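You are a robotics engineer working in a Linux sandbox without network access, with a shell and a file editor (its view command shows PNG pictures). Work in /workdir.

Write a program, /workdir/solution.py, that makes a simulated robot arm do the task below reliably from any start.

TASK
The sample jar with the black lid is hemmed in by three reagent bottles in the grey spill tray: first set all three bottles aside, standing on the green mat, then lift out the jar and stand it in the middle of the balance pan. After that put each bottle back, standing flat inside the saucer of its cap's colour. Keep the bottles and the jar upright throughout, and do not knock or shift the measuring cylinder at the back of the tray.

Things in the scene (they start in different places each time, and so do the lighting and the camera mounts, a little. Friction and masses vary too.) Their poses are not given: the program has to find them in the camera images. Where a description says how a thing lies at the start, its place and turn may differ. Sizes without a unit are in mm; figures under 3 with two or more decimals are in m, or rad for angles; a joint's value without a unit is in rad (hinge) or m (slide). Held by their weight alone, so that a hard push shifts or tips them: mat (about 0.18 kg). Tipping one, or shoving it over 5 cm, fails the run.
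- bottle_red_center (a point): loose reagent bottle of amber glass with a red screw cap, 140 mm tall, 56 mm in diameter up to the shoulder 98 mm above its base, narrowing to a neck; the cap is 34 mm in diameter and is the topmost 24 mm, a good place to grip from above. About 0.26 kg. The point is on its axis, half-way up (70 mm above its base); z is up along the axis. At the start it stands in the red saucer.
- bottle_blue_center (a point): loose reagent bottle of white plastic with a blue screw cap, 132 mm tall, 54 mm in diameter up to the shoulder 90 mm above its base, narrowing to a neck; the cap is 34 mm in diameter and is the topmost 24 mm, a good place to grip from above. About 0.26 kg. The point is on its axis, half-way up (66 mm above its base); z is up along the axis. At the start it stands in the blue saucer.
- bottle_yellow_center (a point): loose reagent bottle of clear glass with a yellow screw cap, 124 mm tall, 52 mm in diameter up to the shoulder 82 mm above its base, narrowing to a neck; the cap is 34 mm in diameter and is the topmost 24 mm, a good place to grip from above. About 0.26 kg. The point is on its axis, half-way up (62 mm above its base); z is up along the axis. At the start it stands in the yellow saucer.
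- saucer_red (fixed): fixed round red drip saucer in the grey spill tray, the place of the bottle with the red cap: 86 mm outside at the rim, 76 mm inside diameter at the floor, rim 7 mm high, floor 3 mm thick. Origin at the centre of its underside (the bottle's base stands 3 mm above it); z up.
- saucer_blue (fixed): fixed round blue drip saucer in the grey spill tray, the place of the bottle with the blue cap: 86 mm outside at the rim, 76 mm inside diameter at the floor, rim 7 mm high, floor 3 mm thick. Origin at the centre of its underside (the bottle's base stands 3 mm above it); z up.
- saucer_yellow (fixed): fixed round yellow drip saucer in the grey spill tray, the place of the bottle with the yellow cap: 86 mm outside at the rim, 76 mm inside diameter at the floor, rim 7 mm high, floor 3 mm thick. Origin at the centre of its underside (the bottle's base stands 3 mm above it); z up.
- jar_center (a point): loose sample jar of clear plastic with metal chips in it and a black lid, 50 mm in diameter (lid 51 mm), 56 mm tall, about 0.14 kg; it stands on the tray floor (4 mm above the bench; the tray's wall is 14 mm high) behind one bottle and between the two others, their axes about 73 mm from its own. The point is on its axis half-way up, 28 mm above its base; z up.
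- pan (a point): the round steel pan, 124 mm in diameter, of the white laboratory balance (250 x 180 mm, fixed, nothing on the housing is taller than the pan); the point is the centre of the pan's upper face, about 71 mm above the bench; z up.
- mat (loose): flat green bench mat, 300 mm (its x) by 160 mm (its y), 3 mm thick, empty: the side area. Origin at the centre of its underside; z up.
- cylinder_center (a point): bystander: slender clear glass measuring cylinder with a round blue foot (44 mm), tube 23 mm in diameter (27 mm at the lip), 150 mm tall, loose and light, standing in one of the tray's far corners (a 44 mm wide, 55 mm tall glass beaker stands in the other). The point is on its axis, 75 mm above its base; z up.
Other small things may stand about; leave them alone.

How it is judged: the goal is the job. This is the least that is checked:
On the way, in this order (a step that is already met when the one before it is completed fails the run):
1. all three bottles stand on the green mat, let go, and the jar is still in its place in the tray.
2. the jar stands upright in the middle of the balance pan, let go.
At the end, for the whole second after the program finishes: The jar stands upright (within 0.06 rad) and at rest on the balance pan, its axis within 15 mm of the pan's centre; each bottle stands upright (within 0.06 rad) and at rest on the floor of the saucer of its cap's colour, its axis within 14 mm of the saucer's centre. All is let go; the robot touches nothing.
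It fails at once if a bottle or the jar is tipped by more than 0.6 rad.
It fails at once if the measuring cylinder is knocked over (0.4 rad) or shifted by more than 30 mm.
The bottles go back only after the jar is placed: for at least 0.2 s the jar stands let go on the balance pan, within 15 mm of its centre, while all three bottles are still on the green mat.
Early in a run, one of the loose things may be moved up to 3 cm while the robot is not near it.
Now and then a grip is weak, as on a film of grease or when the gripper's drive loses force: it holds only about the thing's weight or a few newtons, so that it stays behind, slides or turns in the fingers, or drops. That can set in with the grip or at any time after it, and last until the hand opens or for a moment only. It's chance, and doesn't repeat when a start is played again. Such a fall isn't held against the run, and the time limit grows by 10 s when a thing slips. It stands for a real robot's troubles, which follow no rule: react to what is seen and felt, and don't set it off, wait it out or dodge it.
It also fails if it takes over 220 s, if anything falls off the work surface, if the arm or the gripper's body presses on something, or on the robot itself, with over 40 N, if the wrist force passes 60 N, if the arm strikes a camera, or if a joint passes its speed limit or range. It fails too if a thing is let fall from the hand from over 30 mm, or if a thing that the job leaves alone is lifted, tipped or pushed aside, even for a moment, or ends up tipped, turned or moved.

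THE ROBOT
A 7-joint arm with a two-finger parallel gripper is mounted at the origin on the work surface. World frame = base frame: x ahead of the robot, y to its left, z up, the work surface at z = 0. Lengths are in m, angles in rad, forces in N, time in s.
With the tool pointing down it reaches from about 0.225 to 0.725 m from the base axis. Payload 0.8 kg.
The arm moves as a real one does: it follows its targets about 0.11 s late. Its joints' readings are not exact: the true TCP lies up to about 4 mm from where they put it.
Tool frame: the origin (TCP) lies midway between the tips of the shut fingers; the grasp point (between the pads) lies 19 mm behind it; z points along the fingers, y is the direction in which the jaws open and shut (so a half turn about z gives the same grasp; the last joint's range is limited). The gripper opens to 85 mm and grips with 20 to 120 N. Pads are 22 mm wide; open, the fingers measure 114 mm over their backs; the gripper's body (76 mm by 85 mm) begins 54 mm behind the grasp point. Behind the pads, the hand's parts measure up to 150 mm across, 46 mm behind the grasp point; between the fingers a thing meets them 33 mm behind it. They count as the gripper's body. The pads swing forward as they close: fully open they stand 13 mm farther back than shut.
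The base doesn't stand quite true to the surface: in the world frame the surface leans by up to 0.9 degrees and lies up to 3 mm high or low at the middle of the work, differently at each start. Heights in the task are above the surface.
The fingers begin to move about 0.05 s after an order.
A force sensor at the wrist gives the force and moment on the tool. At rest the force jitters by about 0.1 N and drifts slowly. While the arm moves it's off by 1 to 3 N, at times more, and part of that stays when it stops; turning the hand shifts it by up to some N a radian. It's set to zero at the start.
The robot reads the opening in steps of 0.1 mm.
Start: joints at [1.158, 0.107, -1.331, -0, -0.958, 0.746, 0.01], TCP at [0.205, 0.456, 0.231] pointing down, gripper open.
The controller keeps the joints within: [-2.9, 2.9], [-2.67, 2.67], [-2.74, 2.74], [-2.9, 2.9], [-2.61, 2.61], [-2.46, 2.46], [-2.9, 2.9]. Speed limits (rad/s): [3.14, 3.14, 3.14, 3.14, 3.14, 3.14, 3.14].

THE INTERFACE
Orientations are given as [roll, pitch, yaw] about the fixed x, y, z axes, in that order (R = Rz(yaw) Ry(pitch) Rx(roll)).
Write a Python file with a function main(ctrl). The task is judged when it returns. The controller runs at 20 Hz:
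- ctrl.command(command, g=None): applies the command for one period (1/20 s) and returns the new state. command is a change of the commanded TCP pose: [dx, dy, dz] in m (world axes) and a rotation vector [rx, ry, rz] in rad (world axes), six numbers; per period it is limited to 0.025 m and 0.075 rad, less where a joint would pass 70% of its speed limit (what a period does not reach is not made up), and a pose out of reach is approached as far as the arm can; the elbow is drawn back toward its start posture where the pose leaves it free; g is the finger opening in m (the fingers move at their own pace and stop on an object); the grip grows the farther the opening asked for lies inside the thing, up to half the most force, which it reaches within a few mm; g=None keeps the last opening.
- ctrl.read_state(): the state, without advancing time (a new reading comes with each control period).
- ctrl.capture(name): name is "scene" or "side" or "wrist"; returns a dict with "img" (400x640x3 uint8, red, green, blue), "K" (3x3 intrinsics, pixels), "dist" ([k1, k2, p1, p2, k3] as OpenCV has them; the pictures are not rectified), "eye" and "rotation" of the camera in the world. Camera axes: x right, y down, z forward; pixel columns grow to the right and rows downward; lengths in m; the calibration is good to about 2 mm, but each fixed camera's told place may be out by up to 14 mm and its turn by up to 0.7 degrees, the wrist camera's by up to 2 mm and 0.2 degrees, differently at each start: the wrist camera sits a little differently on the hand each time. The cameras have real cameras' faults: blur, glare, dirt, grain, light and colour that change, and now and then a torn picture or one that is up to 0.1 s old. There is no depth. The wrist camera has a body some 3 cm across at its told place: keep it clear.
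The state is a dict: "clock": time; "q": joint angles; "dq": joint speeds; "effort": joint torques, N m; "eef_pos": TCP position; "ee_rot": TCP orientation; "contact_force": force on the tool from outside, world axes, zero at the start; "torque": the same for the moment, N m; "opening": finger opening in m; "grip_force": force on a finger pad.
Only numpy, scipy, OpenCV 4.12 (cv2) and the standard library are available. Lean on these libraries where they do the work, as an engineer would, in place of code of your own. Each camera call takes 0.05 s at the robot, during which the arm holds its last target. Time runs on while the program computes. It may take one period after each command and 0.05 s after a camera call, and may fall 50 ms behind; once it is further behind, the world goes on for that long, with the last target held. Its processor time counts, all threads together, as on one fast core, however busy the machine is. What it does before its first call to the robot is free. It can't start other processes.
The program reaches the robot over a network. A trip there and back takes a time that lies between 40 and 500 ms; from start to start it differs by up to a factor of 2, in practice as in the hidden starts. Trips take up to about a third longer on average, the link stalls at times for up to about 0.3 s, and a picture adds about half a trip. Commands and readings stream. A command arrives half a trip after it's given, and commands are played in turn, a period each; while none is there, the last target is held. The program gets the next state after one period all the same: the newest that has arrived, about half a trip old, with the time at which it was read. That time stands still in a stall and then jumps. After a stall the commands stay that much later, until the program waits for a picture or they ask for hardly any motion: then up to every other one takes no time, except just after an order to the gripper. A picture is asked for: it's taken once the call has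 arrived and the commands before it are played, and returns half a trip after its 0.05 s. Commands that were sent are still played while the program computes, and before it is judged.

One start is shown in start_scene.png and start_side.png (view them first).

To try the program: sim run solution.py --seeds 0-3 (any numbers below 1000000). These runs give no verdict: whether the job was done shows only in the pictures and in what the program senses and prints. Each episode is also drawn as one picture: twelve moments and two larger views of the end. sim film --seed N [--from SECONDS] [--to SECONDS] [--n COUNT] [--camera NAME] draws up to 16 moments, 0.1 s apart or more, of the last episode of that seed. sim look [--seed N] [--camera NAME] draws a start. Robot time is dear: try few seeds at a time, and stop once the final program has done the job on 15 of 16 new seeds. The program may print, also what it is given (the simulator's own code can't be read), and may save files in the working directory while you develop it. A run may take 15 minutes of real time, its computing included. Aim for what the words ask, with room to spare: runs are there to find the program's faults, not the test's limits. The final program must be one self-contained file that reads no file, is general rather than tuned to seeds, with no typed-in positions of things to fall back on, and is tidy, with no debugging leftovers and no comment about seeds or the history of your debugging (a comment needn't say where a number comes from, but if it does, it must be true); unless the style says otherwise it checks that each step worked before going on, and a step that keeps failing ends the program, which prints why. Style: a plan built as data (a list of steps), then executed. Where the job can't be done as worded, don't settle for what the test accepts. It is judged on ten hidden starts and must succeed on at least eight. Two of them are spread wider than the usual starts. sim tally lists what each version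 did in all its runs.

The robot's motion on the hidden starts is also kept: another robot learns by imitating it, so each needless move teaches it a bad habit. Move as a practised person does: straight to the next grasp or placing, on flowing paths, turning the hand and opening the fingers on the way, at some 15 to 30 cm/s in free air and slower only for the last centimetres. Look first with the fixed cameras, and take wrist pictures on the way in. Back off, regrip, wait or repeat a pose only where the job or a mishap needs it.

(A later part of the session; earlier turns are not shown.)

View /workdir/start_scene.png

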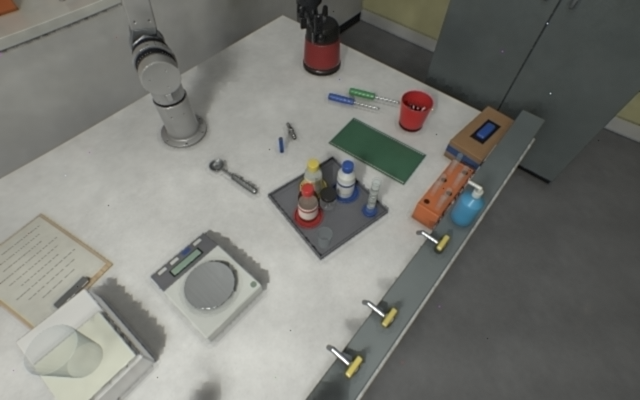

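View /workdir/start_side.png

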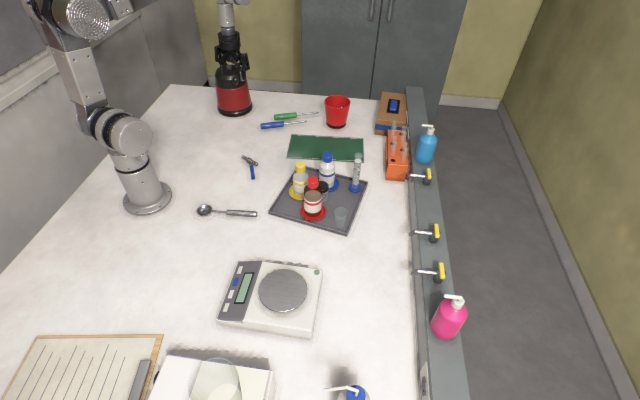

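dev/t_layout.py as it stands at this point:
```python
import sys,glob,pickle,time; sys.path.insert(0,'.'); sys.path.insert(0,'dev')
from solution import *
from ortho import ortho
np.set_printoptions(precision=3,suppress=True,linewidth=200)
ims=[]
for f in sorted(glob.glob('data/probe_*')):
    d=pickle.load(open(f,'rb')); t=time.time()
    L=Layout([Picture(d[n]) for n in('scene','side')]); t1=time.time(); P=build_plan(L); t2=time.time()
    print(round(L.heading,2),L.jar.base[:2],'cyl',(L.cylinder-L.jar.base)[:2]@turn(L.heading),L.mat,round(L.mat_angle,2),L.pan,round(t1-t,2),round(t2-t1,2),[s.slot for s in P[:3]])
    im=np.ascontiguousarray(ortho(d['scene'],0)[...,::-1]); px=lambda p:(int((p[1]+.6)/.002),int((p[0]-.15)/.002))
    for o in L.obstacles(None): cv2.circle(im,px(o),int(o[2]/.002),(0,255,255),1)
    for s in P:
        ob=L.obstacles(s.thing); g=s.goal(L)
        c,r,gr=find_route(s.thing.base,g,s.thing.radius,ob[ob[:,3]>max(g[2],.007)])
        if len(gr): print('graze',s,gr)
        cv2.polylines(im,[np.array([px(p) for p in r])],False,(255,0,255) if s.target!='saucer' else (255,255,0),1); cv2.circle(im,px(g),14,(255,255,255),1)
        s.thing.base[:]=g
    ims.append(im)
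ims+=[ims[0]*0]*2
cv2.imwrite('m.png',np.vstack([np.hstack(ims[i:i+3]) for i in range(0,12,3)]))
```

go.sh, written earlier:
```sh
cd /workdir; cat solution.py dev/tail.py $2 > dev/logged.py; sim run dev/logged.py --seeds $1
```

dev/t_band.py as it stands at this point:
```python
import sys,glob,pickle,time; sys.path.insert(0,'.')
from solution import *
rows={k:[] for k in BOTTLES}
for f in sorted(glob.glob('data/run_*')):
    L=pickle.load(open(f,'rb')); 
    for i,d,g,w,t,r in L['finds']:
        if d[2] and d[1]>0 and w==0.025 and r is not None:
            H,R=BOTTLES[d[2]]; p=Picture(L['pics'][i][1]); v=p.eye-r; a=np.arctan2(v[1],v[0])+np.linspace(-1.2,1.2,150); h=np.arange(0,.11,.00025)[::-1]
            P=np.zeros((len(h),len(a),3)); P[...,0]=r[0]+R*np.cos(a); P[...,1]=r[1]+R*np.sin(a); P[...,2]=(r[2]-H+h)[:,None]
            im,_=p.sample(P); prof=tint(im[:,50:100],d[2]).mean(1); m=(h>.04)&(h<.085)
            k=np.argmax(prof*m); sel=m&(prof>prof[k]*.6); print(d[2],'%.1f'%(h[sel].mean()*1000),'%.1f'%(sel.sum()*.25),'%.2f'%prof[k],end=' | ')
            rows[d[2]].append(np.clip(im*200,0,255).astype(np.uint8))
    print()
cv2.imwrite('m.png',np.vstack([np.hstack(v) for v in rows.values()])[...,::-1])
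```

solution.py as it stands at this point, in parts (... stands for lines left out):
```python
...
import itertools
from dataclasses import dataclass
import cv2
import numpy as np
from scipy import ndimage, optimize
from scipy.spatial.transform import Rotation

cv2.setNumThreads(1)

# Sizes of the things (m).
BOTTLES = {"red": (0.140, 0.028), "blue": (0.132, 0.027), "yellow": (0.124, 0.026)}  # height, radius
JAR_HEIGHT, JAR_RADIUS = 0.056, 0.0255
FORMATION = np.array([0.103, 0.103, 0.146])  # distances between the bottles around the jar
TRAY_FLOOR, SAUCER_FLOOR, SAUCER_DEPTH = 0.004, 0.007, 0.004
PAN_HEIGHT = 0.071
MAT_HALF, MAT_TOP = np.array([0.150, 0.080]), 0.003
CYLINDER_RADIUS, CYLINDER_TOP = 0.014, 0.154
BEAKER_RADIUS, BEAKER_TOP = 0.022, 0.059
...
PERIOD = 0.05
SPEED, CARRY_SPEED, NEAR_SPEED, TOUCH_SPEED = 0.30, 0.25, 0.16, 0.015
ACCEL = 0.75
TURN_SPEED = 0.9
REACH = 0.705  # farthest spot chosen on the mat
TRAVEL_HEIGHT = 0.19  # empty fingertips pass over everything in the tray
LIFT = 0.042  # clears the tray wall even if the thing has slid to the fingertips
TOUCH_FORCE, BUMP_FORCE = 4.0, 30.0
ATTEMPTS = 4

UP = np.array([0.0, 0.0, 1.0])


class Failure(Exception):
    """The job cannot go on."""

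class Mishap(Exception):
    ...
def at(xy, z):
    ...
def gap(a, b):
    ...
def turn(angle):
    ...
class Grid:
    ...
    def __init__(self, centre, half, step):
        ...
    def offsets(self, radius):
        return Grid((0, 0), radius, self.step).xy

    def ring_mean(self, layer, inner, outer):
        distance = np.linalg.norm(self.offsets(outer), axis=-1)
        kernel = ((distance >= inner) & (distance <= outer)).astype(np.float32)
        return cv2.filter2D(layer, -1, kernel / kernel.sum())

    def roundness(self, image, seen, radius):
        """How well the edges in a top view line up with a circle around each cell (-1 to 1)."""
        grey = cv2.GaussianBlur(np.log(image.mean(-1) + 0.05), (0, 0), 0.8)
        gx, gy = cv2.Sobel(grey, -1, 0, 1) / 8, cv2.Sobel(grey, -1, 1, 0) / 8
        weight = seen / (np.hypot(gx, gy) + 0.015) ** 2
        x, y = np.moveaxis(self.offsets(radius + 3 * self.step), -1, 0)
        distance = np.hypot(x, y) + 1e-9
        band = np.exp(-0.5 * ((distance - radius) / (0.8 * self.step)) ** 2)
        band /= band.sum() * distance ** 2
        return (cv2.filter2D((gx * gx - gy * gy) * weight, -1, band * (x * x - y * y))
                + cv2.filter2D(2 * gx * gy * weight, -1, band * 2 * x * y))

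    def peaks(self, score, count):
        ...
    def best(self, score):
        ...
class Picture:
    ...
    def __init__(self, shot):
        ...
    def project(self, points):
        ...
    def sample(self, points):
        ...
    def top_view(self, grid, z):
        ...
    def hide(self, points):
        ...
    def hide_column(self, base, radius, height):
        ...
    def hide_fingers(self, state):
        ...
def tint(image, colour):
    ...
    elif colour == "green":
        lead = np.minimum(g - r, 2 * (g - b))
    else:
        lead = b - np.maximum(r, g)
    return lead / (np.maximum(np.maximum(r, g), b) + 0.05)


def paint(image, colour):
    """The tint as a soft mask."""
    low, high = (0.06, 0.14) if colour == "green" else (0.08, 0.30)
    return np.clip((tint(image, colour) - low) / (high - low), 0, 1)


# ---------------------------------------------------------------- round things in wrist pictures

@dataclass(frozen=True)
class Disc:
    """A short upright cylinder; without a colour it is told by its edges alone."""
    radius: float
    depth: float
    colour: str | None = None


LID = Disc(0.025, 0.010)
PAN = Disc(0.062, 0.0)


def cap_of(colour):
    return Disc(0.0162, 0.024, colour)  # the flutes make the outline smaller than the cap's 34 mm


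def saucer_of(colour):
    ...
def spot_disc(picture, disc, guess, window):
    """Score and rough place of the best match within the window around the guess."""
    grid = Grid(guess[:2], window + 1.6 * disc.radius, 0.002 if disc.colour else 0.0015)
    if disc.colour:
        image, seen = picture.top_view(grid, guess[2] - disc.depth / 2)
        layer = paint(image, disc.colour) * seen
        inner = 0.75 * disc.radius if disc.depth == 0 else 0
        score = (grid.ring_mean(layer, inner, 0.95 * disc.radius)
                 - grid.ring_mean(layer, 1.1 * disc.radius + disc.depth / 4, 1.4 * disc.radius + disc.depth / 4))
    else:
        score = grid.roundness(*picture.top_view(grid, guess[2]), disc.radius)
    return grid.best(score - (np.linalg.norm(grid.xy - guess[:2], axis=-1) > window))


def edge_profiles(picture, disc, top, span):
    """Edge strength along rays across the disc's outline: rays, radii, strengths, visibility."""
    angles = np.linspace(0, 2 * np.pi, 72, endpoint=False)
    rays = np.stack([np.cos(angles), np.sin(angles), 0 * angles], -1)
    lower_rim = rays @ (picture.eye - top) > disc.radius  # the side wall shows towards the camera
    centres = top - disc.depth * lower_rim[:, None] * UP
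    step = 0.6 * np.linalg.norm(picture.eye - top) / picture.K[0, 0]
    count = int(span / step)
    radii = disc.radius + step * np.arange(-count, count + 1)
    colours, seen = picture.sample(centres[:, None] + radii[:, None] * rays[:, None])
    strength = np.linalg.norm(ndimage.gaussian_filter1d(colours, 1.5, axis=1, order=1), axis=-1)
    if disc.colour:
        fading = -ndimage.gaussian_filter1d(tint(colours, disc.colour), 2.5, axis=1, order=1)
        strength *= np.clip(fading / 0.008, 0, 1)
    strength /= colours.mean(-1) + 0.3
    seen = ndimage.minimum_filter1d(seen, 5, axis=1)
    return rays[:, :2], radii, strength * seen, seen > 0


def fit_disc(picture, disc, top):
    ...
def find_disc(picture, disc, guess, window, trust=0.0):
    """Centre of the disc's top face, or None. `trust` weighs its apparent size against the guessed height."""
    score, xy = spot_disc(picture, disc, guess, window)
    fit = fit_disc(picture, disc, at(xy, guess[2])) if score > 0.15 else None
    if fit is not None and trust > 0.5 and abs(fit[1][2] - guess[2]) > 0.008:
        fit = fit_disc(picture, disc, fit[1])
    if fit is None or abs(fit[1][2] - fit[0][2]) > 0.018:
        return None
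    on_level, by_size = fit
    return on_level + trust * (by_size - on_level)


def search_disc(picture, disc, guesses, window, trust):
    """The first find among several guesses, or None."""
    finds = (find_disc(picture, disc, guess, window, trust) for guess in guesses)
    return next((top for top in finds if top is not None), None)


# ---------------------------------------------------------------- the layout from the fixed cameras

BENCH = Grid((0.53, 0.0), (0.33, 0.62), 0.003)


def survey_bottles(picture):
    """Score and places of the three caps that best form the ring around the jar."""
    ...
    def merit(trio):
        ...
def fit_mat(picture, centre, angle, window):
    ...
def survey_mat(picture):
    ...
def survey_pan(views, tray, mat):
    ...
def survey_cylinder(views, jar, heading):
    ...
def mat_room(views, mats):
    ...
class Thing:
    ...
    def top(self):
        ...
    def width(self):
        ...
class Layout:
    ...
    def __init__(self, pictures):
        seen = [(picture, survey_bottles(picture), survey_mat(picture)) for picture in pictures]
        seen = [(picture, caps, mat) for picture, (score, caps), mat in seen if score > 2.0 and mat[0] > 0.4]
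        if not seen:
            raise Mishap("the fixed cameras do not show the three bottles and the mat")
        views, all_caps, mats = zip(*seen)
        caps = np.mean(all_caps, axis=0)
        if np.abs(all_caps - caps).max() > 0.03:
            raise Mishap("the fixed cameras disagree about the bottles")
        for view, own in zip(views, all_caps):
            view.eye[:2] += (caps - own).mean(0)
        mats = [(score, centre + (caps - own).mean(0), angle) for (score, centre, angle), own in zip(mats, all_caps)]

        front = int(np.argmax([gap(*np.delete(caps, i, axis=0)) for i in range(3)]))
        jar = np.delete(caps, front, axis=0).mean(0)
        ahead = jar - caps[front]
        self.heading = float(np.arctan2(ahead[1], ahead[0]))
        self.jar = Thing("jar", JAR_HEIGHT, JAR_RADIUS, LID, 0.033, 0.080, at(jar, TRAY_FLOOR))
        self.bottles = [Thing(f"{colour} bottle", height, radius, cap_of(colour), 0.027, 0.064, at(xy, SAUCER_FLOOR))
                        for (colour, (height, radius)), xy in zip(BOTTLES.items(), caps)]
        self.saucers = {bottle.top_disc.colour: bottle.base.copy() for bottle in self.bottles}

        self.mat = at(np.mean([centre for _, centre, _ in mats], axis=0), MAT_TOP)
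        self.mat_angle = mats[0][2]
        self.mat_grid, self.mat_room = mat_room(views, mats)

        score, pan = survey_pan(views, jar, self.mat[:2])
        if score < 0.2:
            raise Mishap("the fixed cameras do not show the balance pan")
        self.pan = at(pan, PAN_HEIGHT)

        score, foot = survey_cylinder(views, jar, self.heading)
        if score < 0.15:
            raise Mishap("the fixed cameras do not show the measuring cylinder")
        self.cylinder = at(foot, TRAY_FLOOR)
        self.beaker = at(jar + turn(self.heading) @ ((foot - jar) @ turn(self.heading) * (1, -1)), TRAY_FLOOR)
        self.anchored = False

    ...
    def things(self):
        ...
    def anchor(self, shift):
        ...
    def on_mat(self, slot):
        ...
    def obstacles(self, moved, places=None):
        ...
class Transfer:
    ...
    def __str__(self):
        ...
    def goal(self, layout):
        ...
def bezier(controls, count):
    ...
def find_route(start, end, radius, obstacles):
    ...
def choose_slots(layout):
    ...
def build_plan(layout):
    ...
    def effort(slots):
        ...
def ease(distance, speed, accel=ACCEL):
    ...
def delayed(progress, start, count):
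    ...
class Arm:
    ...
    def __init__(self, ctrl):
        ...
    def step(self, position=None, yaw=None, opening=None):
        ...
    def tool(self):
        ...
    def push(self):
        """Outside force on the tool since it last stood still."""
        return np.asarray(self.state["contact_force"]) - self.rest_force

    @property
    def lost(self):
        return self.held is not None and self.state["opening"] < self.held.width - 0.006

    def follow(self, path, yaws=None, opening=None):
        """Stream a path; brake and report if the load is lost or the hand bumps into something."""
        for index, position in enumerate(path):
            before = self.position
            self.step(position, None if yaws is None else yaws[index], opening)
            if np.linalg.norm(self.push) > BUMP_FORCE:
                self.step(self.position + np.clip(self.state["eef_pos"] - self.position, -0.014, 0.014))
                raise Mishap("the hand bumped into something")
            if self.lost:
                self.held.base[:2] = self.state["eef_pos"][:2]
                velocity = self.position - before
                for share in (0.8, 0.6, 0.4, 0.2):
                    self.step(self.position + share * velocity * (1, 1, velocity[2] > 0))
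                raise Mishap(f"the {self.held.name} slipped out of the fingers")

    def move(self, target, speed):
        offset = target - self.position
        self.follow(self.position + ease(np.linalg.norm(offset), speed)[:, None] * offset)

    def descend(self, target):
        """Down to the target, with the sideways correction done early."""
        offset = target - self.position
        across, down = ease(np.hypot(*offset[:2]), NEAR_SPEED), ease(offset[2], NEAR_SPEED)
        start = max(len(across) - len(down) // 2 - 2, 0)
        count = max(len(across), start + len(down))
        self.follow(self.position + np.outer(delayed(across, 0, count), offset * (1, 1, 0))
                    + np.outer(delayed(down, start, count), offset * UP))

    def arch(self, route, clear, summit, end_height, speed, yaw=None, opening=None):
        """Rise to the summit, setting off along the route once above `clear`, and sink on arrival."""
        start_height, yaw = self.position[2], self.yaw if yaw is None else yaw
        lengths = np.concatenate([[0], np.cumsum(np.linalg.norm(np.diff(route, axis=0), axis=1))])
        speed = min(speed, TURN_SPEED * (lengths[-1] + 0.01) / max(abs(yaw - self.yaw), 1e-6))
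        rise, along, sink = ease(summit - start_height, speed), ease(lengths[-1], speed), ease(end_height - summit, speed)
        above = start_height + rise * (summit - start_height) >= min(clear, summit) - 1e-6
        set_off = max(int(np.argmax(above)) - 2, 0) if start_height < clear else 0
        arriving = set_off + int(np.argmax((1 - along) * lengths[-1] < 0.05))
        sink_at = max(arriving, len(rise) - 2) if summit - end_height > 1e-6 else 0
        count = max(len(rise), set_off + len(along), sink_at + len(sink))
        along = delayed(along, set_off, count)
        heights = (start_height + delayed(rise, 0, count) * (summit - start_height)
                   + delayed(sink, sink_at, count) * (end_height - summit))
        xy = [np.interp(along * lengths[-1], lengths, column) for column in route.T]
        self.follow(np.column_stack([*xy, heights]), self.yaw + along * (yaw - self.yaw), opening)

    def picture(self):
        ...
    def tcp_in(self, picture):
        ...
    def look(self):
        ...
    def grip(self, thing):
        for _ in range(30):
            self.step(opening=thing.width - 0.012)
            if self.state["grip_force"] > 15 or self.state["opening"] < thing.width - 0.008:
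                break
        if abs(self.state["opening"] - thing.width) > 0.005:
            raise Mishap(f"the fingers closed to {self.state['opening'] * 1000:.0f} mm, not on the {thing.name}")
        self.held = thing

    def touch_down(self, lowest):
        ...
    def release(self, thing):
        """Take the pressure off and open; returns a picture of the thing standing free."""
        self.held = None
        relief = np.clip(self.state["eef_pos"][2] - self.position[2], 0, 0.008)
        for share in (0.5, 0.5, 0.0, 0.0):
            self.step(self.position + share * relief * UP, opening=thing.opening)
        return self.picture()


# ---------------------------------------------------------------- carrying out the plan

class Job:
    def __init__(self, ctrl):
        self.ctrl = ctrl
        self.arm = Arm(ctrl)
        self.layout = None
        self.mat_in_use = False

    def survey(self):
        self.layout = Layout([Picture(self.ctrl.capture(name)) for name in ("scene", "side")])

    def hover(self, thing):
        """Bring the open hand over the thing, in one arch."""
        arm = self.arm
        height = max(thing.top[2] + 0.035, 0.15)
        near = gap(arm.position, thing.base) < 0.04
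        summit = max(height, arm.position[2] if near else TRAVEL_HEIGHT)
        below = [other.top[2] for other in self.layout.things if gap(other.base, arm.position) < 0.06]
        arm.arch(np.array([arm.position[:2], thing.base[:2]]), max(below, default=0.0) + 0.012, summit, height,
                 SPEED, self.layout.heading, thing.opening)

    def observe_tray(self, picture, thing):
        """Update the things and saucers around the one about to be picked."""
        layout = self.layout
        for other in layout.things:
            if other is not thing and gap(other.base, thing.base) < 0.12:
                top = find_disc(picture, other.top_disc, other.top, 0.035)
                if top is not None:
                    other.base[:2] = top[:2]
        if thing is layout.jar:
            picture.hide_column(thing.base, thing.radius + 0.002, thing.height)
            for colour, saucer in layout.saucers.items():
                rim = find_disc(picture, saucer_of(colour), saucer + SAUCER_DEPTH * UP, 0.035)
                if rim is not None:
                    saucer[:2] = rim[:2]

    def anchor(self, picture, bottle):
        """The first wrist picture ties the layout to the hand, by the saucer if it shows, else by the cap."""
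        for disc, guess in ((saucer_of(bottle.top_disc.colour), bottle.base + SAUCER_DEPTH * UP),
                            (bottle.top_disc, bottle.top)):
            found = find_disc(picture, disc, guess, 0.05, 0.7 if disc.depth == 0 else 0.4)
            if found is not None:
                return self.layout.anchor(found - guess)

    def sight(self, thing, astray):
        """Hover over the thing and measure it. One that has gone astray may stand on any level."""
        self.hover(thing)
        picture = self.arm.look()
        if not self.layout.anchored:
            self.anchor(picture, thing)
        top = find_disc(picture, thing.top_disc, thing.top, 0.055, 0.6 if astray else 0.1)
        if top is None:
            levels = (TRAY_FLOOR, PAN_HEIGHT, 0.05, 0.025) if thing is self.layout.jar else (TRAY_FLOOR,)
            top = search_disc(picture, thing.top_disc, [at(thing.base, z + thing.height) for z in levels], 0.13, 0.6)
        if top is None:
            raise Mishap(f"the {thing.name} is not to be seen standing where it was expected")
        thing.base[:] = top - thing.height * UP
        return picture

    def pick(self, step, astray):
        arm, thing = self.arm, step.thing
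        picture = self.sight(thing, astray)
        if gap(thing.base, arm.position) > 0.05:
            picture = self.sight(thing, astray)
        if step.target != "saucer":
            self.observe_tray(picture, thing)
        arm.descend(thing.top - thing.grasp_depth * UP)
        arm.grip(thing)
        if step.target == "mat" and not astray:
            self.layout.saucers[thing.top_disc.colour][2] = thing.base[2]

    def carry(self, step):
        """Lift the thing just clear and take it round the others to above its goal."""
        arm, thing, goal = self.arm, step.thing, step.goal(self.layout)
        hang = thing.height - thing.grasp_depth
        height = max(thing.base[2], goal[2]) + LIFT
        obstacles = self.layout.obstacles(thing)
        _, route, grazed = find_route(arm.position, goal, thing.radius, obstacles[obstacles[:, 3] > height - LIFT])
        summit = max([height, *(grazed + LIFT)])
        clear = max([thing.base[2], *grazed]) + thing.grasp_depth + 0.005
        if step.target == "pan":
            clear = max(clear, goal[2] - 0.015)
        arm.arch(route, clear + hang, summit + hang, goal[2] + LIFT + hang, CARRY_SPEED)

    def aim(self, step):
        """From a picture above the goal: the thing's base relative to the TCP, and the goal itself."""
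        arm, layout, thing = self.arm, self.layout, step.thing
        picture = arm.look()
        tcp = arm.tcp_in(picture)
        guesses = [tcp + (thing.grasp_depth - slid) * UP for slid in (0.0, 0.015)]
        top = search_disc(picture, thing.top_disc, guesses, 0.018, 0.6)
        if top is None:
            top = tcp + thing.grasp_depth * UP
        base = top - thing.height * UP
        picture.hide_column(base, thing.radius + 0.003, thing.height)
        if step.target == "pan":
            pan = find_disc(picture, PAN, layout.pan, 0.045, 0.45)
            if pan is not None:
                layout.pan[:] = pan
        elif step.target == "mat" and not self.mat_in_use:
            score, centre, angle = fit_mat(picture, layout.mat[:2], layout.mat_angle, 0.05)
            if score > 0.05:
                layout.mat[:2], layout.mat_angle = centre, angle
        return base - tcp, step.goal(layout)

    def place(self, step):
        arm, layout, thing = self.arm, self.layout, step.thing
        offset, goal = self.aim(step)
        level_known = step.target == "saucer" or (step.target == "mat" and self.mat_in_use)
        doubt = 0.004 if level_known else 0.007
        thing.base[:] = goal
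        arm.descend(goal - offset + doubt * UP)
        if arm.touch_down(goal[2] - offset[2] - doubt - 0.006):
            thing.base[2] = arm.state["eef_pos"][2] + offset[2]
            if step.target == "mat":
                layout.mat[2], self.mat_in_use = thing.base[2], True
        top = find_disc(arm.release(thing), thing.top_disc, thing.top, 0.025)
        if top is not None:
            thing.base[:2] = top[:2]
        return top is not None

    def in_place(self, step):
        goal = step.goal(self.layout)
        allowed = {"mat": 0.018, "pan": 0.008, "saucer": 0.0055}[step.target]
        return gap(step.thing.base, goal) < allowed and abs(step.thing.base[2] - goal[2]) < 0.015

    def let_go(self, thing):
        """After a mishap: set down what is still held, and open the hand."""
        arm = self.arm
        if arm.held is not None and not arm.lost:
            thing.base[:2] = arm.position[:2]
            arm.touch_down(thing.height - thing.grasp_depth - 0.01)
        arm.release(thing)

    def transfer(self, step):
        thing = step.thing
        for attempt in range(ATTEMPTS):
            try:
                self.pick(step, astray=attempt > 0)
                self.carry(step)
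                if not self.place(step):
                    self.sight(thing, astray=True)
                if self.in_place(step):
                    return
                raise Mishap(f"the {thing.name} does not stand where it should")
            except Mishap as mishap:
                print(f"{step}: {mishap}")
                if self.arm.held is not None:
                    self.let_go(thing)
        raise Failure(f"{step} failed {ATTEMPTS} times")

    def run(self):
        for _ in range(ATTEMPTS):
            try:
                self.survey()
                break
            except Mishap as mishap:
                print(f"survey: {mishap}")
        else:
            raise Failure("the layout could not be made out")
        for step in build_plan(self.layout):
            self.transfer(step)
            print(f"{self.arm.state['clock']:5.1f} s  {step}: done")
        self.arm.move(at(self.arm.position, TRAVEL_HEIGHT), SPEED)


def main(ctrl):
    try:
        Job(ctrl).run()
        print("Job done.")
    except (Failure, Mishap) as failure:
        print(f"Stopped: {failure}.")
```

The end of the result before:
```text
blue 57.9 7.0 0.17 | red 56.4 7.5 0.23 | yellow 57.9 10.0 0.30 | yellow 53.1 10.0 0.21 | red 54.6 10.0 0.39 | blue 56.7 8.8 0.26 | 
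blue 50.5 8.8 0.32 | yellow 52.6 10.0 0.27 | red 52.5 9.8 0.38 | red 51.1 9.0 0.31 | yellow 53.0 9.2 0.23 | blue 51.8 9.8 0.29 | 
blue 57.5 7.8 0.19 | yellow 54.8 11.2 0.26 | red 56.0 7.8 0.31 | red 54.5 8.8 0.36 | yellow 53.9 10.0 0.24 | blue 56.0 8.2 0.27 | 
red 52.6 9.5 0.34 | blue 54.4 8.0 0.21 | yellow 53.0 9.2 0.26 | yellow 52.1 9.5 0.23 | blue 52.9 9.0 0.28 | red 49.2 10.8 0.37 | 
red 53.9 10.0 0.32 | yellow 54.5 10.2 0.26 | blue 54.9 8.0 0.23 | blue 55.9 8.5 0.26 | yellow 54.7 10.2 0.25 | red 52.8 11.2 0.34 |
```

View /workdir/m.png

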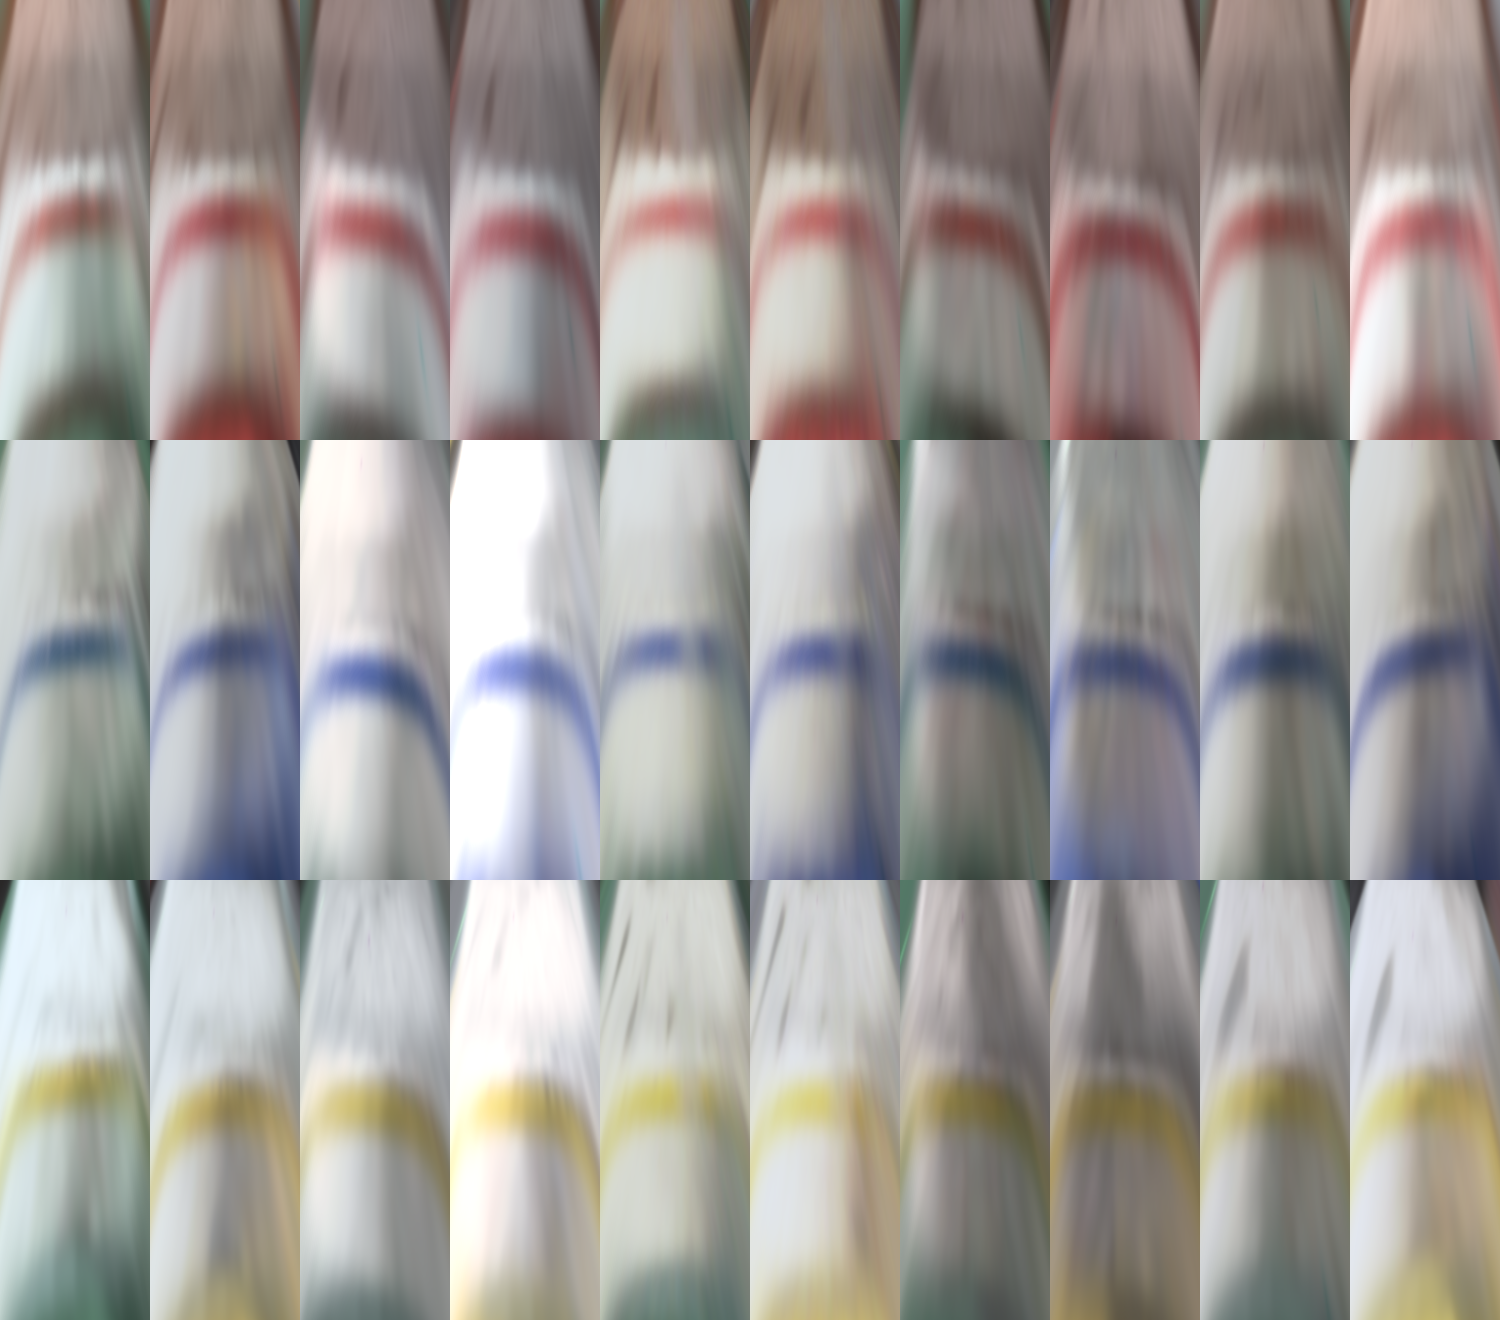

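```bash
cd /workdir; cat > dev/patch4.py <<'E'
s=open('solution.py').read()
def rep(a,b):
    global s
    assert s.count(a)==1,a
    s=s.replace(a,b)
def block(a,b,new):
    global s
    i=s.index(a); j=s.index(b,i) if b else len(s)
    s=s[:i]+new+s[j:]
rep("JAR_HEIGHT, JAR_RADIUS =","BAND_HEIGHT = 0.058  # of the coloured stripe on the bottles' labels\nJAR_HEIGHT, JAR_RADIUS =")
rep("TOUCH_FORCE, BUMP_FORCE = 4.0, 30.0","TOUCH_FORCE, BUMP_FORCE, FIRM_GRIP = 4.0, 30.0, 15.0")
block("    def roundness(","        x, y = np.moveaxis(self.offsets(radius",'''    def roundness(self, image, seen, radius, hue_gain=0.0):
        """How well the edges in a top view line up with a circle around each cell (-1 to 1)."""
        channels = cv2.GaussianBlur(shades(image, hue_gain), (0, 0), 0.9)
        gx, gy = cv2.Sobel(channels, -1, 0, 1) / 8, cv2.Sobel(channels, -1, 1, 0) / 8
        xx, yy, xy = (gx * gx).sum(-1), (gy * gy).sum(-1), (gx * gy).sum(-1)
        weight = seen / (np.sqrt(xx + yy) + 0.015 + 0.005 * hue_gain) ** 2
''')
rep('''(cv2.filter2D((gx * gx - gy * gy) * weight, -1''','''(cv2.filter2D((xx - yy) * weight, -1''')
rep("cv2.filter2D(2 * gx * gy * weight","cv2.filter2D(2 * xy * weight")
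rep('''def paint(image''','''def shades(image, hue_gain):
    """Log brightness and amplified hue; a shadow changes the first but hardly the second."""
    log = np.log(image + 0.05)
    brightness = log.mean(-1, keepdims=True)
    return np.concatenate([brightness, hue_gain * (log - brightness)], -1) if hue_gain else brightness.repeat(2, -1) * 0.5 ** 0.5


def paint(image''')
rep('''    return np.concatenate([brightness, hue_gain * (log - brightness)], -1) if hue_gain else brightness.repeat(2, -1) * 0.5 ** 0.5
''','''    return np.concatenate([brightness, hue_gain * (log - brightness)], -1)
''')
rep('''    colour: str | None = None

''','''    colour: str | None = None
    hue_gain: float = 0.0

''')
rep("PAN = Disc(0.062, 0.0)","PAN = Disc(0.0617, 0.0, hue_gain=8.0)")
rep("window + 1.6 * disc.radius, 0.002 if disc.colour else 0.0015)","window + disc.radius + 0.018, 0.002 if disc.colour else 0.0012)")
rep("guess[2]), disc.radius)","guess[2]), disc.radius, disc.hue_gain)")
block("    strength = np.linalg.norm(ndimage.gaussian_filter1d(colours","    seen = ndimage.minimum",'''    channels = shades(colours, disc.hue_gain) if disc.hue_gain else colours / (colours.mean((1, 2), keepdims=True) + 0.3)
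    strength = np.linalg.norm(ndimage.gaussian_filter1d(channels, 1.5, axis=1, order=1), axis=-1)
    if disc.colour:
        fading = -ndimage.gaussian_filter1d(tint(colours, disc.colour), 2.5, axis=1, order=1)
        strength *= np.clip(fading / 0.008, 0, 1)
''')
rep("if score > 0.15 else None","if score > (0.06 if disc.hue_gain else 0.15) else None")
rep('''# ---------------------------------------------------------------- the layout''','''def find_lean(picture, thing, top):
    """Where a bottle's base lies sideways of its cap, told by the stripe on its label; zero if that does not show."""
    if thing.top_disc.colour is None:
        return np.zeros(2)
    drop = thing.height - BAND_HEIGHT
    facing = np.arctan2(*(picture.eye - top)[1::-1]) + np.linspace(-1.0, 1.0, 21)
    arc = np.stack([np.cos(facing), np.sin(facing), 0 * facing], -1)
    shifts = Grid((0, 0), 0.016, 0.0008).xy.reshape(-1, 2)
    centres = (top - drop * UP + np.pad(shifts, ((0, 0), (0, 1))))[:, None]
    inner, stripe, outer = (tint(picture.sample(centres + (thing.radius + extra) * arc)[0], thing.top_disc.colour)
                            for extra in (-0.0012, 0.001, 0.0032))
    contrast = np.clip(stripe - np.maximum(inner, outer), -0.02, 0.2).mean(1)
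    return shifts[np.argmax(contrast)] * thing.height / drop if contrast.max() > 0.04 else np.zeros(2)


# ---------------------------------------------------------------- the layout''')

# arm
block("    def follow(","    def move(",'''    def follow(self, path, yaws=None, opening=None):
        """Stream a path: slowly while the grip is weak, braking if the load is lost or the hand bumps."""
        yaws = np.full(len(path), self.yaw) if yaws is None else yaws
        poses = np.vstack([[*self.position, self.yaw], np.column_stack([path, yaws])])
        index, pace, lost_at = 0.0, 1.0, None
        while index < len(path) and pace > 0:
            index = min(index + pace, len(path))
            pose = np.array([np.interp(index, np.arange(len(poses)), column) for column in poses.T])
            self.step(pose[:3], pose[3], opening)
            if np.linalg.norm(self.push) > BUMP_FORCE:
                self.step(self.position + np.clip(self.state["eef_pos"] - self.position, -0.014, 0.014))
                raise Mishap("the hand bumped into something")
            if lost_at is None and self.lost:
                lost_at = np.array(self.state["eef_pos"][:2])
            weak = self.held is not None and self.state["grip_force"] < FIRM_GRIP
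            wanted = 0.0 if lost_at is not None else 0.4 if weak else 1.0
            pace = np.clip(wanted, pace - 0.25, pace + 0.1)
        if lost_at is not None:
            thing, self.held = self.held, None
            thing.base[:2] = lost_at
            raise Mishap(f"the {thing.name} slipped out of the fingers")

''')
rep("def arch(self, route, clear, summit, end_height, speed, yaw=None, opening=None):","def arch(self, route, clear, summit, end_height, run_in, speed, yaw=None, opening=None):")
rep('''setting off along the route once above `clear`, and sink on arrival."""''','''set off along the route once above `clear`, and sink over its last `run_in`."""''')
rep("lengths[-1] < 0.05))","lengths[-1] < run_in))")
rep('self.state["grip_force"] > 15 or','self.state["grip_force"] > FIRM_GRIP or')
rep('''        self.held = thing

''','''        if self.state["grip_force"] <= FIRM_GRIP:
            raise Mishap(f"the grip on the {thing.name} is weak")
        self.held = thing

''')
rep('''        for _ in range(30):
            self.step(opening''','''        for _ in range(24):
            self.step(opening''')
rep('''        for share in (0.5, 0.5, 0.0, 0.0):
            self.step(self.position + share * relief * UP, opening=thing.opening)
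        return self.picture()
''','''        for share in (0.5, 0.5, 0.0, 0.0):
            self.step(self.position + share * relief * UP, opening=thing.opening)
''')
rep('"""Take the pressure off and open; returns a picture of the thing standing free."""','"""Take the pressure off and open the fingers."""')

block("class Job:","def main(",'''class Job:
    def __init__(self, ctrl):
        self.ctrl = ctrl
        self.arm = Arm(ctrl)
        self.layout = None
        self.mat_in_use = False

    def run(self):
        self.survey()
        for step in build_plan(self.layout):
            self.transfer(step)
            print(f"{self.arm.state['clock']:5.1f} s  {step}: done")
        if self.arm.position[2] < self.layout.bottles[0].top[2]:
            self.arm.move(at(self.arm.position, TRAVEL_HEIGHT), SPEED)

    def survey(self):
        for _ in range(ATTEMPTS):
            try:
                self.layout = Layout([Picture(self.ctrl.capture(name)) for name in ("scene", "side")])
                return
            except Mishap as mishap:
                print(f"survey: {mishap}")
        raise Failure("the layout could not be made out")

    def transfer(self, step):
        """Carry out one step; after a mishap, find the thing again and go on from where it is."""
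        trouble = None
        for attempt in range(ATTEMPTS):
            try:
                picture = self.sight(step.thing, astray=attempt > 0)
                if attempt > 0 and self.in_place(step, picture):
                    return
                self.pick(step, picture)
                self.carry(step)
                self.place(step)
                self.check(step)
                return
            except Mishap as mishap:
                trouble = mishap
                print(f"{step}: {mishap}")
                self.let_go(step.thing)
        raise Failure(f"{step} failed {ATTEMPTS} times, last because {trouble}")

    def hover(self, thing):
        """Bring the open hand over the thing, in one arch."""
        arm = self.arm
        height = max(thing.top[2] + 0.035, 0.15)
        summit = height if gap(arm.position, thing.base) < 0.04 else max(height, TRAVEL_HEIGHT)
        below = [other.top[2] for other in self.layout.things if gap(other.base, arm.position) < 0.06]
        arm.arch(np.array([arm.position[:2], thing.base[:2]]), max(below, default=0.0) + 0.012, summit, height,
                 0.05, SPEED, self.layout.heading, thing.opening)

    def anchor(self, picture, bottle):
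        """The first wrist picture ties the layout to the hand, by the saucer if it shows, else by the cap."""
        for disc, guess, trust in ((saucer_of(bottle.top_disc.colour), bottle.base + SAUCER_DEPTH * UP, 0.7),
                                   (bottle.top_disc, bottle.top, 0.4)):
            found = find_disc(picture, disc, guess, 0.05, trust)
            if found is not None:
                self.layout.anchor(found - guess)
                return

    def sight(self, thing, astray):
        """Hover over the thing and measure it. One that has gone astray may stand on any level."""
        layout = self.layout
        self.hover(thing)
        picture = self.arm.look()
        if not layout.anchored:
            self.anchor(picture, thing)
        top = find_disc(picture, thing.top_disc, thing.top, 0.055, 0.6 if astray else 0.1)
        if top is None and astray:
            picture.hide_column(layout.beaker, BEAKER_RADIUS + 0.015, BEAKER_TOP)
            picture.hide_column(layout.cylinder, CYLINDER_RADIUS + 0.015, 0.0)
            levels = (TRAY_FLOOR, PAN_HEIGHT, 0.05, 0.025) if thing is layout.jar else (TRAY_FLOOR,)
            top = search_disc(picture, thing.top_disc, [at(thing.base, z + thing.height) for z in levels], 0.13, 0.6)
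        if top is None:
            raise Mishap(f"the {thing.name} is not to be seen standing where it was expected")
        thing.base[:] = top - thing.height * UP
        return picture if gap(top, self.arm.position) < 0.056 else self.sight(thing, astray=False)

    def observe_tray(self, picture, thing):
        """Update the jar and the saucers next to the thing about to be picked, and the bottles still there."""
        layout = self.layout
        for other in layout.things:
            if other is not thing and gap(other.base, thing.base) < 0.12:
                top = find_disc(picture, other.top_disc, other.top, 0.045)
                if top is not None:
                    other.base[:2] = top[:2]
        picture.hide_column(thing.base, thing.radius + 0.002, thing.height)
        for colour, saucer in layout.saucers.items():
            if gap(saucer, thing.base) < (0.12 if thing is layout.jar else 0.04):
                rim = find_disc(picture, saucer_of(colour), saucer + SAUCER_DEPTH * UP, 0.035)
                if rim is not None:
                    saucer[:2] = rim[:2]

    def pick(self, step, picture):
        thing = step.thing
        if step.target != "saucer":
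            self.observe_tray(picture, thing)
        self.arm.descend(thing.top - thing.grasp_depth * UP)
        self.arm.grip(thing)

    def carry(self, step):
        """Lift the thing just clear and take it round the others to just above its goal."""
        arm, thing, goal = self.arm, step.thing, step.goal(self.layout)
        hang = thing.height - thing.grasp_depth
        floor = max(thing.base[2], goal[2])
        obstacles = self.layout.obstacles(thing)
        _, route, grazed = find_route(arm.position, goal, thing.radius, obstacles[obstacles[:, 3] > floor])
        summit = max([floor, *grazed]) + LIFT
        clear = max(max([thing.base[2], *grazed]) + thing.grasp_depth + 0.005, floor - 0.015)
        # It ends so low that, should it drop now, its top stays between the fingers and not under them.
        end = goal[2] + thing.grasp_depth - 0.009
        arm.arch(route, clear + hang, summit + hang, end + hang, 0.005 if len(grazed) else 0.02, CARRY_SPEED)

    def refine_goal(self, step, picture, base, trust):
        """Measure the pan, or the still empty mat, around the thing standing or hanging at `base`."""
        layout, thing = self.layout, step.thing
        picture.hide_column(base, thing.radius + 0.003, thing.height)
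        if step.target == "pan":
            pan = find_disc(picture, PAN, layout.pan, 0.035, trust)
            if pan is not None:
                layout.pan[:], layout.pan_measured = pan, True
        elif step.target == "mat" and not self.mat_in_use:
            score, centre, angle = fit_mat(picture, layout.mat[:2], layout.mat_angle, 0.05)
            if score > 0.05:
                layout.mat[:2], layout.mat_angle = centre, angle

    def aim(self, step):
        """From a picture above the goal: the held thing's base relative to the TCP, and the goal itself."""
        thing = step.thing
        picture = self.arm.look()
        tcp = self.arm.tcp_in(picture)
        guesses = [tcp + (thing.grasp_depth - slid) * UP for slid in (0.0, 0.015)]
        top = search_disc(picture, thing.top_disc, guesses, 0.018, 0.6)
        if top is None:
            base = guesses[0] - thing.height * UP
        else:
            base = top + at(find_lean(picture, thing, top), -thing.height)
        self.refine_goal(step, picture, base, 0.3)
        return base - tcp, step.goal(self.layout)

    def place(self, step):
        arm, layout, thing = self.arm, self.layout, step.thing
        offset, goal = self.aim(step)
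        level_known = step.target == "saucer" or (step.target == "mat" and self.mat_in_use)
        doubt = 0.004 if level_known else 0.007
        thing.base[:] = goal
        above = goal - offset + doubt * UP
        arm.descend(at(above, min(above[2], arm.position[2] + 0.01)))
        if arm.touch_down(goal[2] - offset[2] - doubt - 0.006):
            thing.base[2] = arm.state["eef_pos"][2] + offset[2]
            if step.target == "mat":
                layout.mat[2], self.mat_in_use = thing.base[2], True
            elif step.target == "pan":
                layout.pan[2] = thing.base[2]
        arm.release(thing)

    def check(self, step):
        """See, while the fingers finish opening, that the thing stands where it should."""
        thing = step.thing
        picture = self.arm.picture()
        top = find_disc(picture, thing.top_disc, thing.top, 0.025)
        if top is None:
            raise Mishap(f"the {thing.name} did not show between the open fingers")
        thing.base[:2] = top[:2]
        if not self.in_place(step, picture):
            raise Mishap(f"the {thing.name} was not seen standing upright in its place")

    def in_place(self, step, picture):
        layout, thing = self.layout, step.thing
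        lean = find_lean(picture, thing, thing.top)
        if step.target == "pan":
            self.refine_goal(step, picture, thing.base, 0.0)
            if not layout.pan_measured:
                return False
        goal = step.goal(layout)
        return (gap(thing.base[:2] + lean / 2, goal) < TOLERANCE[step.target]
                and abs(thing.base[2] - goal[2]) < 0.015 and np.hypot(*lean) < MAX_LEAN * thing.height)

    def let_go(self, thing):
        """After a mishap: set down what is still held, and open the hand."""
        arm = self.arm
        if arm.held is not None:
            thing.base[:2] = arm.position[:2]
            arm.touch_down(thing.height - thing.grasp_depth - 0.01)
        if arm.state["opening"] < thing.opening - 0.01:
            arm.release(thing)


''')
rep("ATTEMPTS = 4\n",'''ATTEMPTS = 5

# What counts as standing in place.
TOLERANCE = {"mat": 0.018, "pan": 0.008, "saucer": 0.008}
MAX_LEAN = 0.05
''')
rep("        self.anchored = False\n","        self.anchored = self.pan_measured = False\n")
open('solution.py','w').write(s)
E
python3 dev/patch4.py
cat > dev/replay.py <<'E'
import sys,glob,pickle,time; sys.path.insert(0,'.')
import solution as S
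from solution import *
np.set_printoptions(precision=1,suppress=True,linewidth=200)
leans={}
for f in sorted(glob.glob('data/run_*')):
    L=pickle.load(open(f,'rb'))
    for i,d,g,w,t,r in L['finds']:
        n,c,s=L['pics'][i]; p=Picture(c); p.hide_fingers(s)
        disc=PAN if d[0]>.06 else Disc(*d)
        if disc is PAN: p.hide_column(s['eef_pos']-.023*UP,.0285,.056)
        t0=time.time(); q=find_disc(p,disc,g,w,t); t0=time.time()-t0
        if disc is PAN or (q is None)!=(r is None) or (q is not None and np.abs(q-r).max()>.0015):
            print(f[-9:],i,d,w,None if r is None else (r-g)*1000,None if q is None else (q-g)*1000,round(t0,3))
        if d[2] and d[1]>0 and q is not None and gap(q,s['eef_pos'])<.02:
            th=Thing('',*BOTTLES[d[2]],disc,0,0,g); t0=time.time(); l=find_lean(p,th,q)/th.height; t0=time.time()-t0
            leans.setdefault((d[2],w),[]).append(l@turn(s['ee_rot'][2])*1000)
for k,v in sorted(leans.items()): print(k,len(v),'mean',np.mean(v,0),'max',np.abs(v).max(0),'zeros',sum(not x.any() for x in v))
print(t0)
E
python3 dev/replay.py; python3 dev/t_layout.py | cut -c1-130
```

```text
13232.pkl 12 (0.062, 0.0, None) 0.045 [ 4.5  1.5 -2.9] [ 5.   0.8 -0.7] 0.015
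82073.pkl 12 (0.062, 0.0, None) 0.045 [-7.  -0.4 -3.8] [-6.8 -0.3 -3.4] 0.016
88755.pkl 12 (0.062, 0.0, None) 0.045 [3.9 0.3 0.2] [3.9 0.6 0.7] 0.015
89435.pkl 2 (0.043, 0.0, 'red') 0.05 [ 9.6 -7.8 -1.4] None 0.007
89435.pkl 11 (0.043, 0.0, 'blue') 0.035 [1.3 5.  0. ] [-0.6  3.8  0. ] 0.007
89435.pkl 12 (0.062, 0.0, None) 0.045 None [-9.4  6.  -3. ] 0.017
01403.pkl 11 (0.043, 0.0, 'blue') 0.035 [3.1 4.  0. ] [2.6 2.2 0. ] 0.007
01403.pkl 13 (0.025, 0.01, None) 0.055 [-1.6  2.6 -2. ] [-0.9  2.4 -0. ] 0.011
01403.pkl 13 (0.043, 0.0, 'blue') 0.035 [ 0. -0.  0.] [-0.5 -1.8  0. ] 0.006
01403.pkl 14 (0.062, 0.0, None) 0.045 None [-0.8 -7.2  1.2] 0.015
('blue', 0.018) 10 mean [-6.9  0.9] max [12.4 10.8] zeros 2
('blue', 0.025) 10 mean [-2.6  2.1] max [10.8 12.9] zeros 1
('blue', 0.055) 9 mean [-6.4  3.8] max [11.6 12.6] zeros 1
('red', 0.018) 10 mean [-2.4  2.6] max [30.7 11.4] zeros 4
('red', 0.025) 10 mean [1.6 4.1] max [ 9.  11.6] zeros 4
('red', 0.055) 10 mean [-4.3  3.4] max [ 9.8 19.2] zeros 2
('yellow', 0.018) 10 mean [-4.9  1.1] max [12.4 12.4] zeros 3
('yellow', 0.025) 10 mean [2.3 2.7] max [11.2 14.4] zeros 4
('yellow', 0.055) 10 mean [-6.7  5.4] max [13.  12.1] zeros 2
0.005606651306152344
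-0.23 [0.564 0.024] cyl [0.104 0.083] [ 0.602 -0.323  0.003] 0.08 [0.546 0.329 0.071] 0.21 0.04 [array([-0.01 , -0.028]), array([0
-0.21 [0.685 0.033] cyl [0.099 0.08 ] [ 0.495 -0.407  0.003] -0.08 [0.521 0.323 0.071] 0.19 0.04 [array([0.082, 0.015]), array([0.
-0.19 [0.533 0.117] cyl [0.096 0.091] [0.423 0.432 0.003] 0.09 [ 0.521 -0.307  0.071] 0.2 0.04 [array([0.045, 0.028]), array([ 0.0
-0.07 [0.576 0.07 ] cyl [0.103 0.08 ] [0.492 0.428 0.003] -0.01 [ 0.556 -0.33   0.071] 0.2 0.04 [array([ 0.077, -0.015]), array([-
-0.02 [0.672 0.036] cyl [ 0.095 -0.1  ] [ 0.507 -0.395  0.003] 0.1 [0.526 0.345 0.071] 0.2 0.04 [array([0.087, 0.015]), array([0.0
0.14 [0.633 0.016] cyl [ 0.101 -0.102] [0.556 0.312 0.003] 0.06 [ 0.536 -0.326  0.071] 0.21 0.04 [array([ 0.077, -0.015]), array([
-0.12 [ 0.584 -0.046] cyl [ 0.097 -0.103] [0.55  0.374 0.003] -0.02 [ 0.556 -0.309  0.071] 0.19 0.04 [array([ 0.059, -0.02 ]), arr
0.16 [0.589 0.05 ] cyl [0.097 0.076] [0.515 0.35  0.003] 0.0 [ 0.574 -0.333  0.071] 0.2 0.04 [array([ 0.087, -0.015]), array([ 0.0
-0.22 [ 0.616 -0.07 ] cyl [0.102 0.078] [ 0.471 -0.359  0.003] 0.06 [0.538 0.317 0.071] 0.2 0.04 [array([0.087, 0.015]), array([-0
-0.08 [ 0.656 -0.035] cyl [ 0.093 -0.106] [ 0.573 -0.413  0.003] 0.05 [0.533 0.321 0.071] 0.2 0.05 [array([-0.035, -0.028]), array
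```

```bash
cd /workdir; cat > dev/patch5.py <<'E'
s=open('solution.py').read()
def rep(a,b):
    global s
    assert s.count(a)==1,a
    s=s.replace(a,b)
rep('''    channels = shades(colours, disc.hue_gain) if disc.hue_gain else colours / (colours.mean((1, 2), keepdims=True) + 0.3)
''','''    channels = shades(colours, disc.hue_gain) if disc.hue_gain else np.log(colours + 0.3)
''')
open('solution.py','w').write(s)
E
python3 dev/patch5.py; python3 dev/replay.py | head -12
cat > dev/inject.py <<'E'

_T={'n':0,'k':None,'done':set(),'g':None}
_WHEN={0:22,1:30,2:26,3:24,4:40,5:44,6:12}
_cmd=_Ctrl.command
def _command(s,cmd,g=None):
    arm=_JOB[0].arm
    if g is not None: _T['g']=g
    if arm.held is None: _T['k']=0
    else: _T['k']+=1
    n=_T['n']
    if n not in _T['done'] and _T['k']==_WHEN[n]: _T['done'].add(n); _T['left']=3; print('  inject at',round(arm.state['clock'],1),arm.position.round(3))
    if _T.get('left',0)>0: _T['left']-=1; g=_T['g']+0.022
    else: g=_T['g']
    return _cmd(s,cmd,g)
_Ctrl.command=_command
_tr=Job.transfer
def _transfer(self,step): _tr(self,step); _T['n']=min(_T['n']+1,6)
Job.transfer=_transfer
E
bash dev/go.sh 9-10 dev/inject.py
```

```text
13232.pkl 12 (0.062, 0.0, None) 0.045 [ 4.5  1.5 -2.9] [ 5.   0.8 -0.7] 0.02
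82073.pkl 12 (0.062, 0.0, None) 0.045 [-7.  -0.4 -3.8] [-6.8 -0.3 -3.4] 0.021
88755.pkl 2 (0.043, 0.0, 'blue') 0.05 [ -1.2 -12.7   1.6] [ -3.8 -11.9  -5.1] 0.009
88755.pkl 12 (0.062, 0.0, None) 0.045 [3.9 0.3 0.2] [3.9 0.6 0.7] 0.018
89435.pkl 2 (0.043, 0.0, 'red') 0.05 [ 9.6 -7.8 -1.4] None 0.007
89435.pkl 3 (0.0162, 0.024, 'red') 0.018 [-3.2  0.  -4.8] [-4.3  0.1 -6.9] 0.012
89435.pkl 12 (0.062, 0.0, None) 0.045 None [-9.4  6.  -3. ] 0.018
01403.pkl 2 (0.043, 0.0, 'red') 0.05 [-7.4  8.6 -1.4] None 0.011
01403.pkl 14 (0.062, 0.0, None) 0.045 None [-0.8 -7.2  1.2] 0.018
('blue', 0.018) 10 mean [-6.5 -1.2] max [12.4 12.9] zeros 1
('blue', 0.025) 10 mean [-2.4  1. ] max [10.8 12.9] zeros 1
('blue', 0.055) 9 mean [-5.2  4.8] max [11.6 12.6] zeros 2
seed 9: ran (10.84 s, 0.35 s of it while the program computed)
  peaks (forces smoothed over 0.04 s; joint_speed as a share of its limit): {'wrist_N': 5.56, 'joint_speed': 0.2}
  printed:
      inject at 5.6 [0.644 0.265 0.152]
    blue bottle to the mat: the blue bottle slipped out of the fingers
    blue bottle to the mat: the blue bottle is not to be seen standing where it was expected
    blue bottle to the mat: the blue bottle is not to be seen standing where it was expected
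    blue bottle to the mat: the blue bottle is not to be seen standing where it was expected
    blue bottle to the mat: the blue bottle is not to be seen standing where it was expected
    Stopped: blue bottle to the mat failed 5 times, last because the blue bottle is not to be seen standing where it was expected.
    /workdir/data/run_219980010.pkl
seed 10: ran (33.25 s, 0.47 s of it while the program computed)
  peaks (forces smoothed over 0.04 s; joint_speed as a share of its limit): {'wrist_N': 8.68, 'joint_speed': 0.25}
  printed:
      inject at 5.5 [0.606 0.193 0.161]
    red bottle to the mat: the red bottle slipped out of the fingers
    red bottle to the mat: the fingers closed to 39 mm, not on the red bottle
     14.8 s  red bottle to the mat: done
      inject at 19.4 [0.523 0.228 0.145]
    yellow bottle to the mat: the yellow bottle slipped out of the fingers
     24.2 s  yellow bottle to the mat: done
      inject at 28.9 [0.461 0.038 0.153]
    blue bottle to the mat: the blue bottle slipped out of the fingers
    blue bottle to the mat: the blue bottle is not to be seen standing where it was expected
    blue bottle to the mat: the blue bottle is not to be seen standing where it was expected
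    blue bottle to the mat: the blue bottle is not to be seen standing where it was expected
    blue bottle to the mat: the blue bottle is not to be seen standing where it was expected
    Stopped: blue bottle to the mat failed 5 times, last because the blue bottle is not to be seen standing where it was expected.
    /workdir/data/run_220003034.pkl
seed 9 drawn, picture: /workdir/pics/film_19_9.png
seed 10 drawn, picture: /workdir/pics/film_19_10.png
2 run
```

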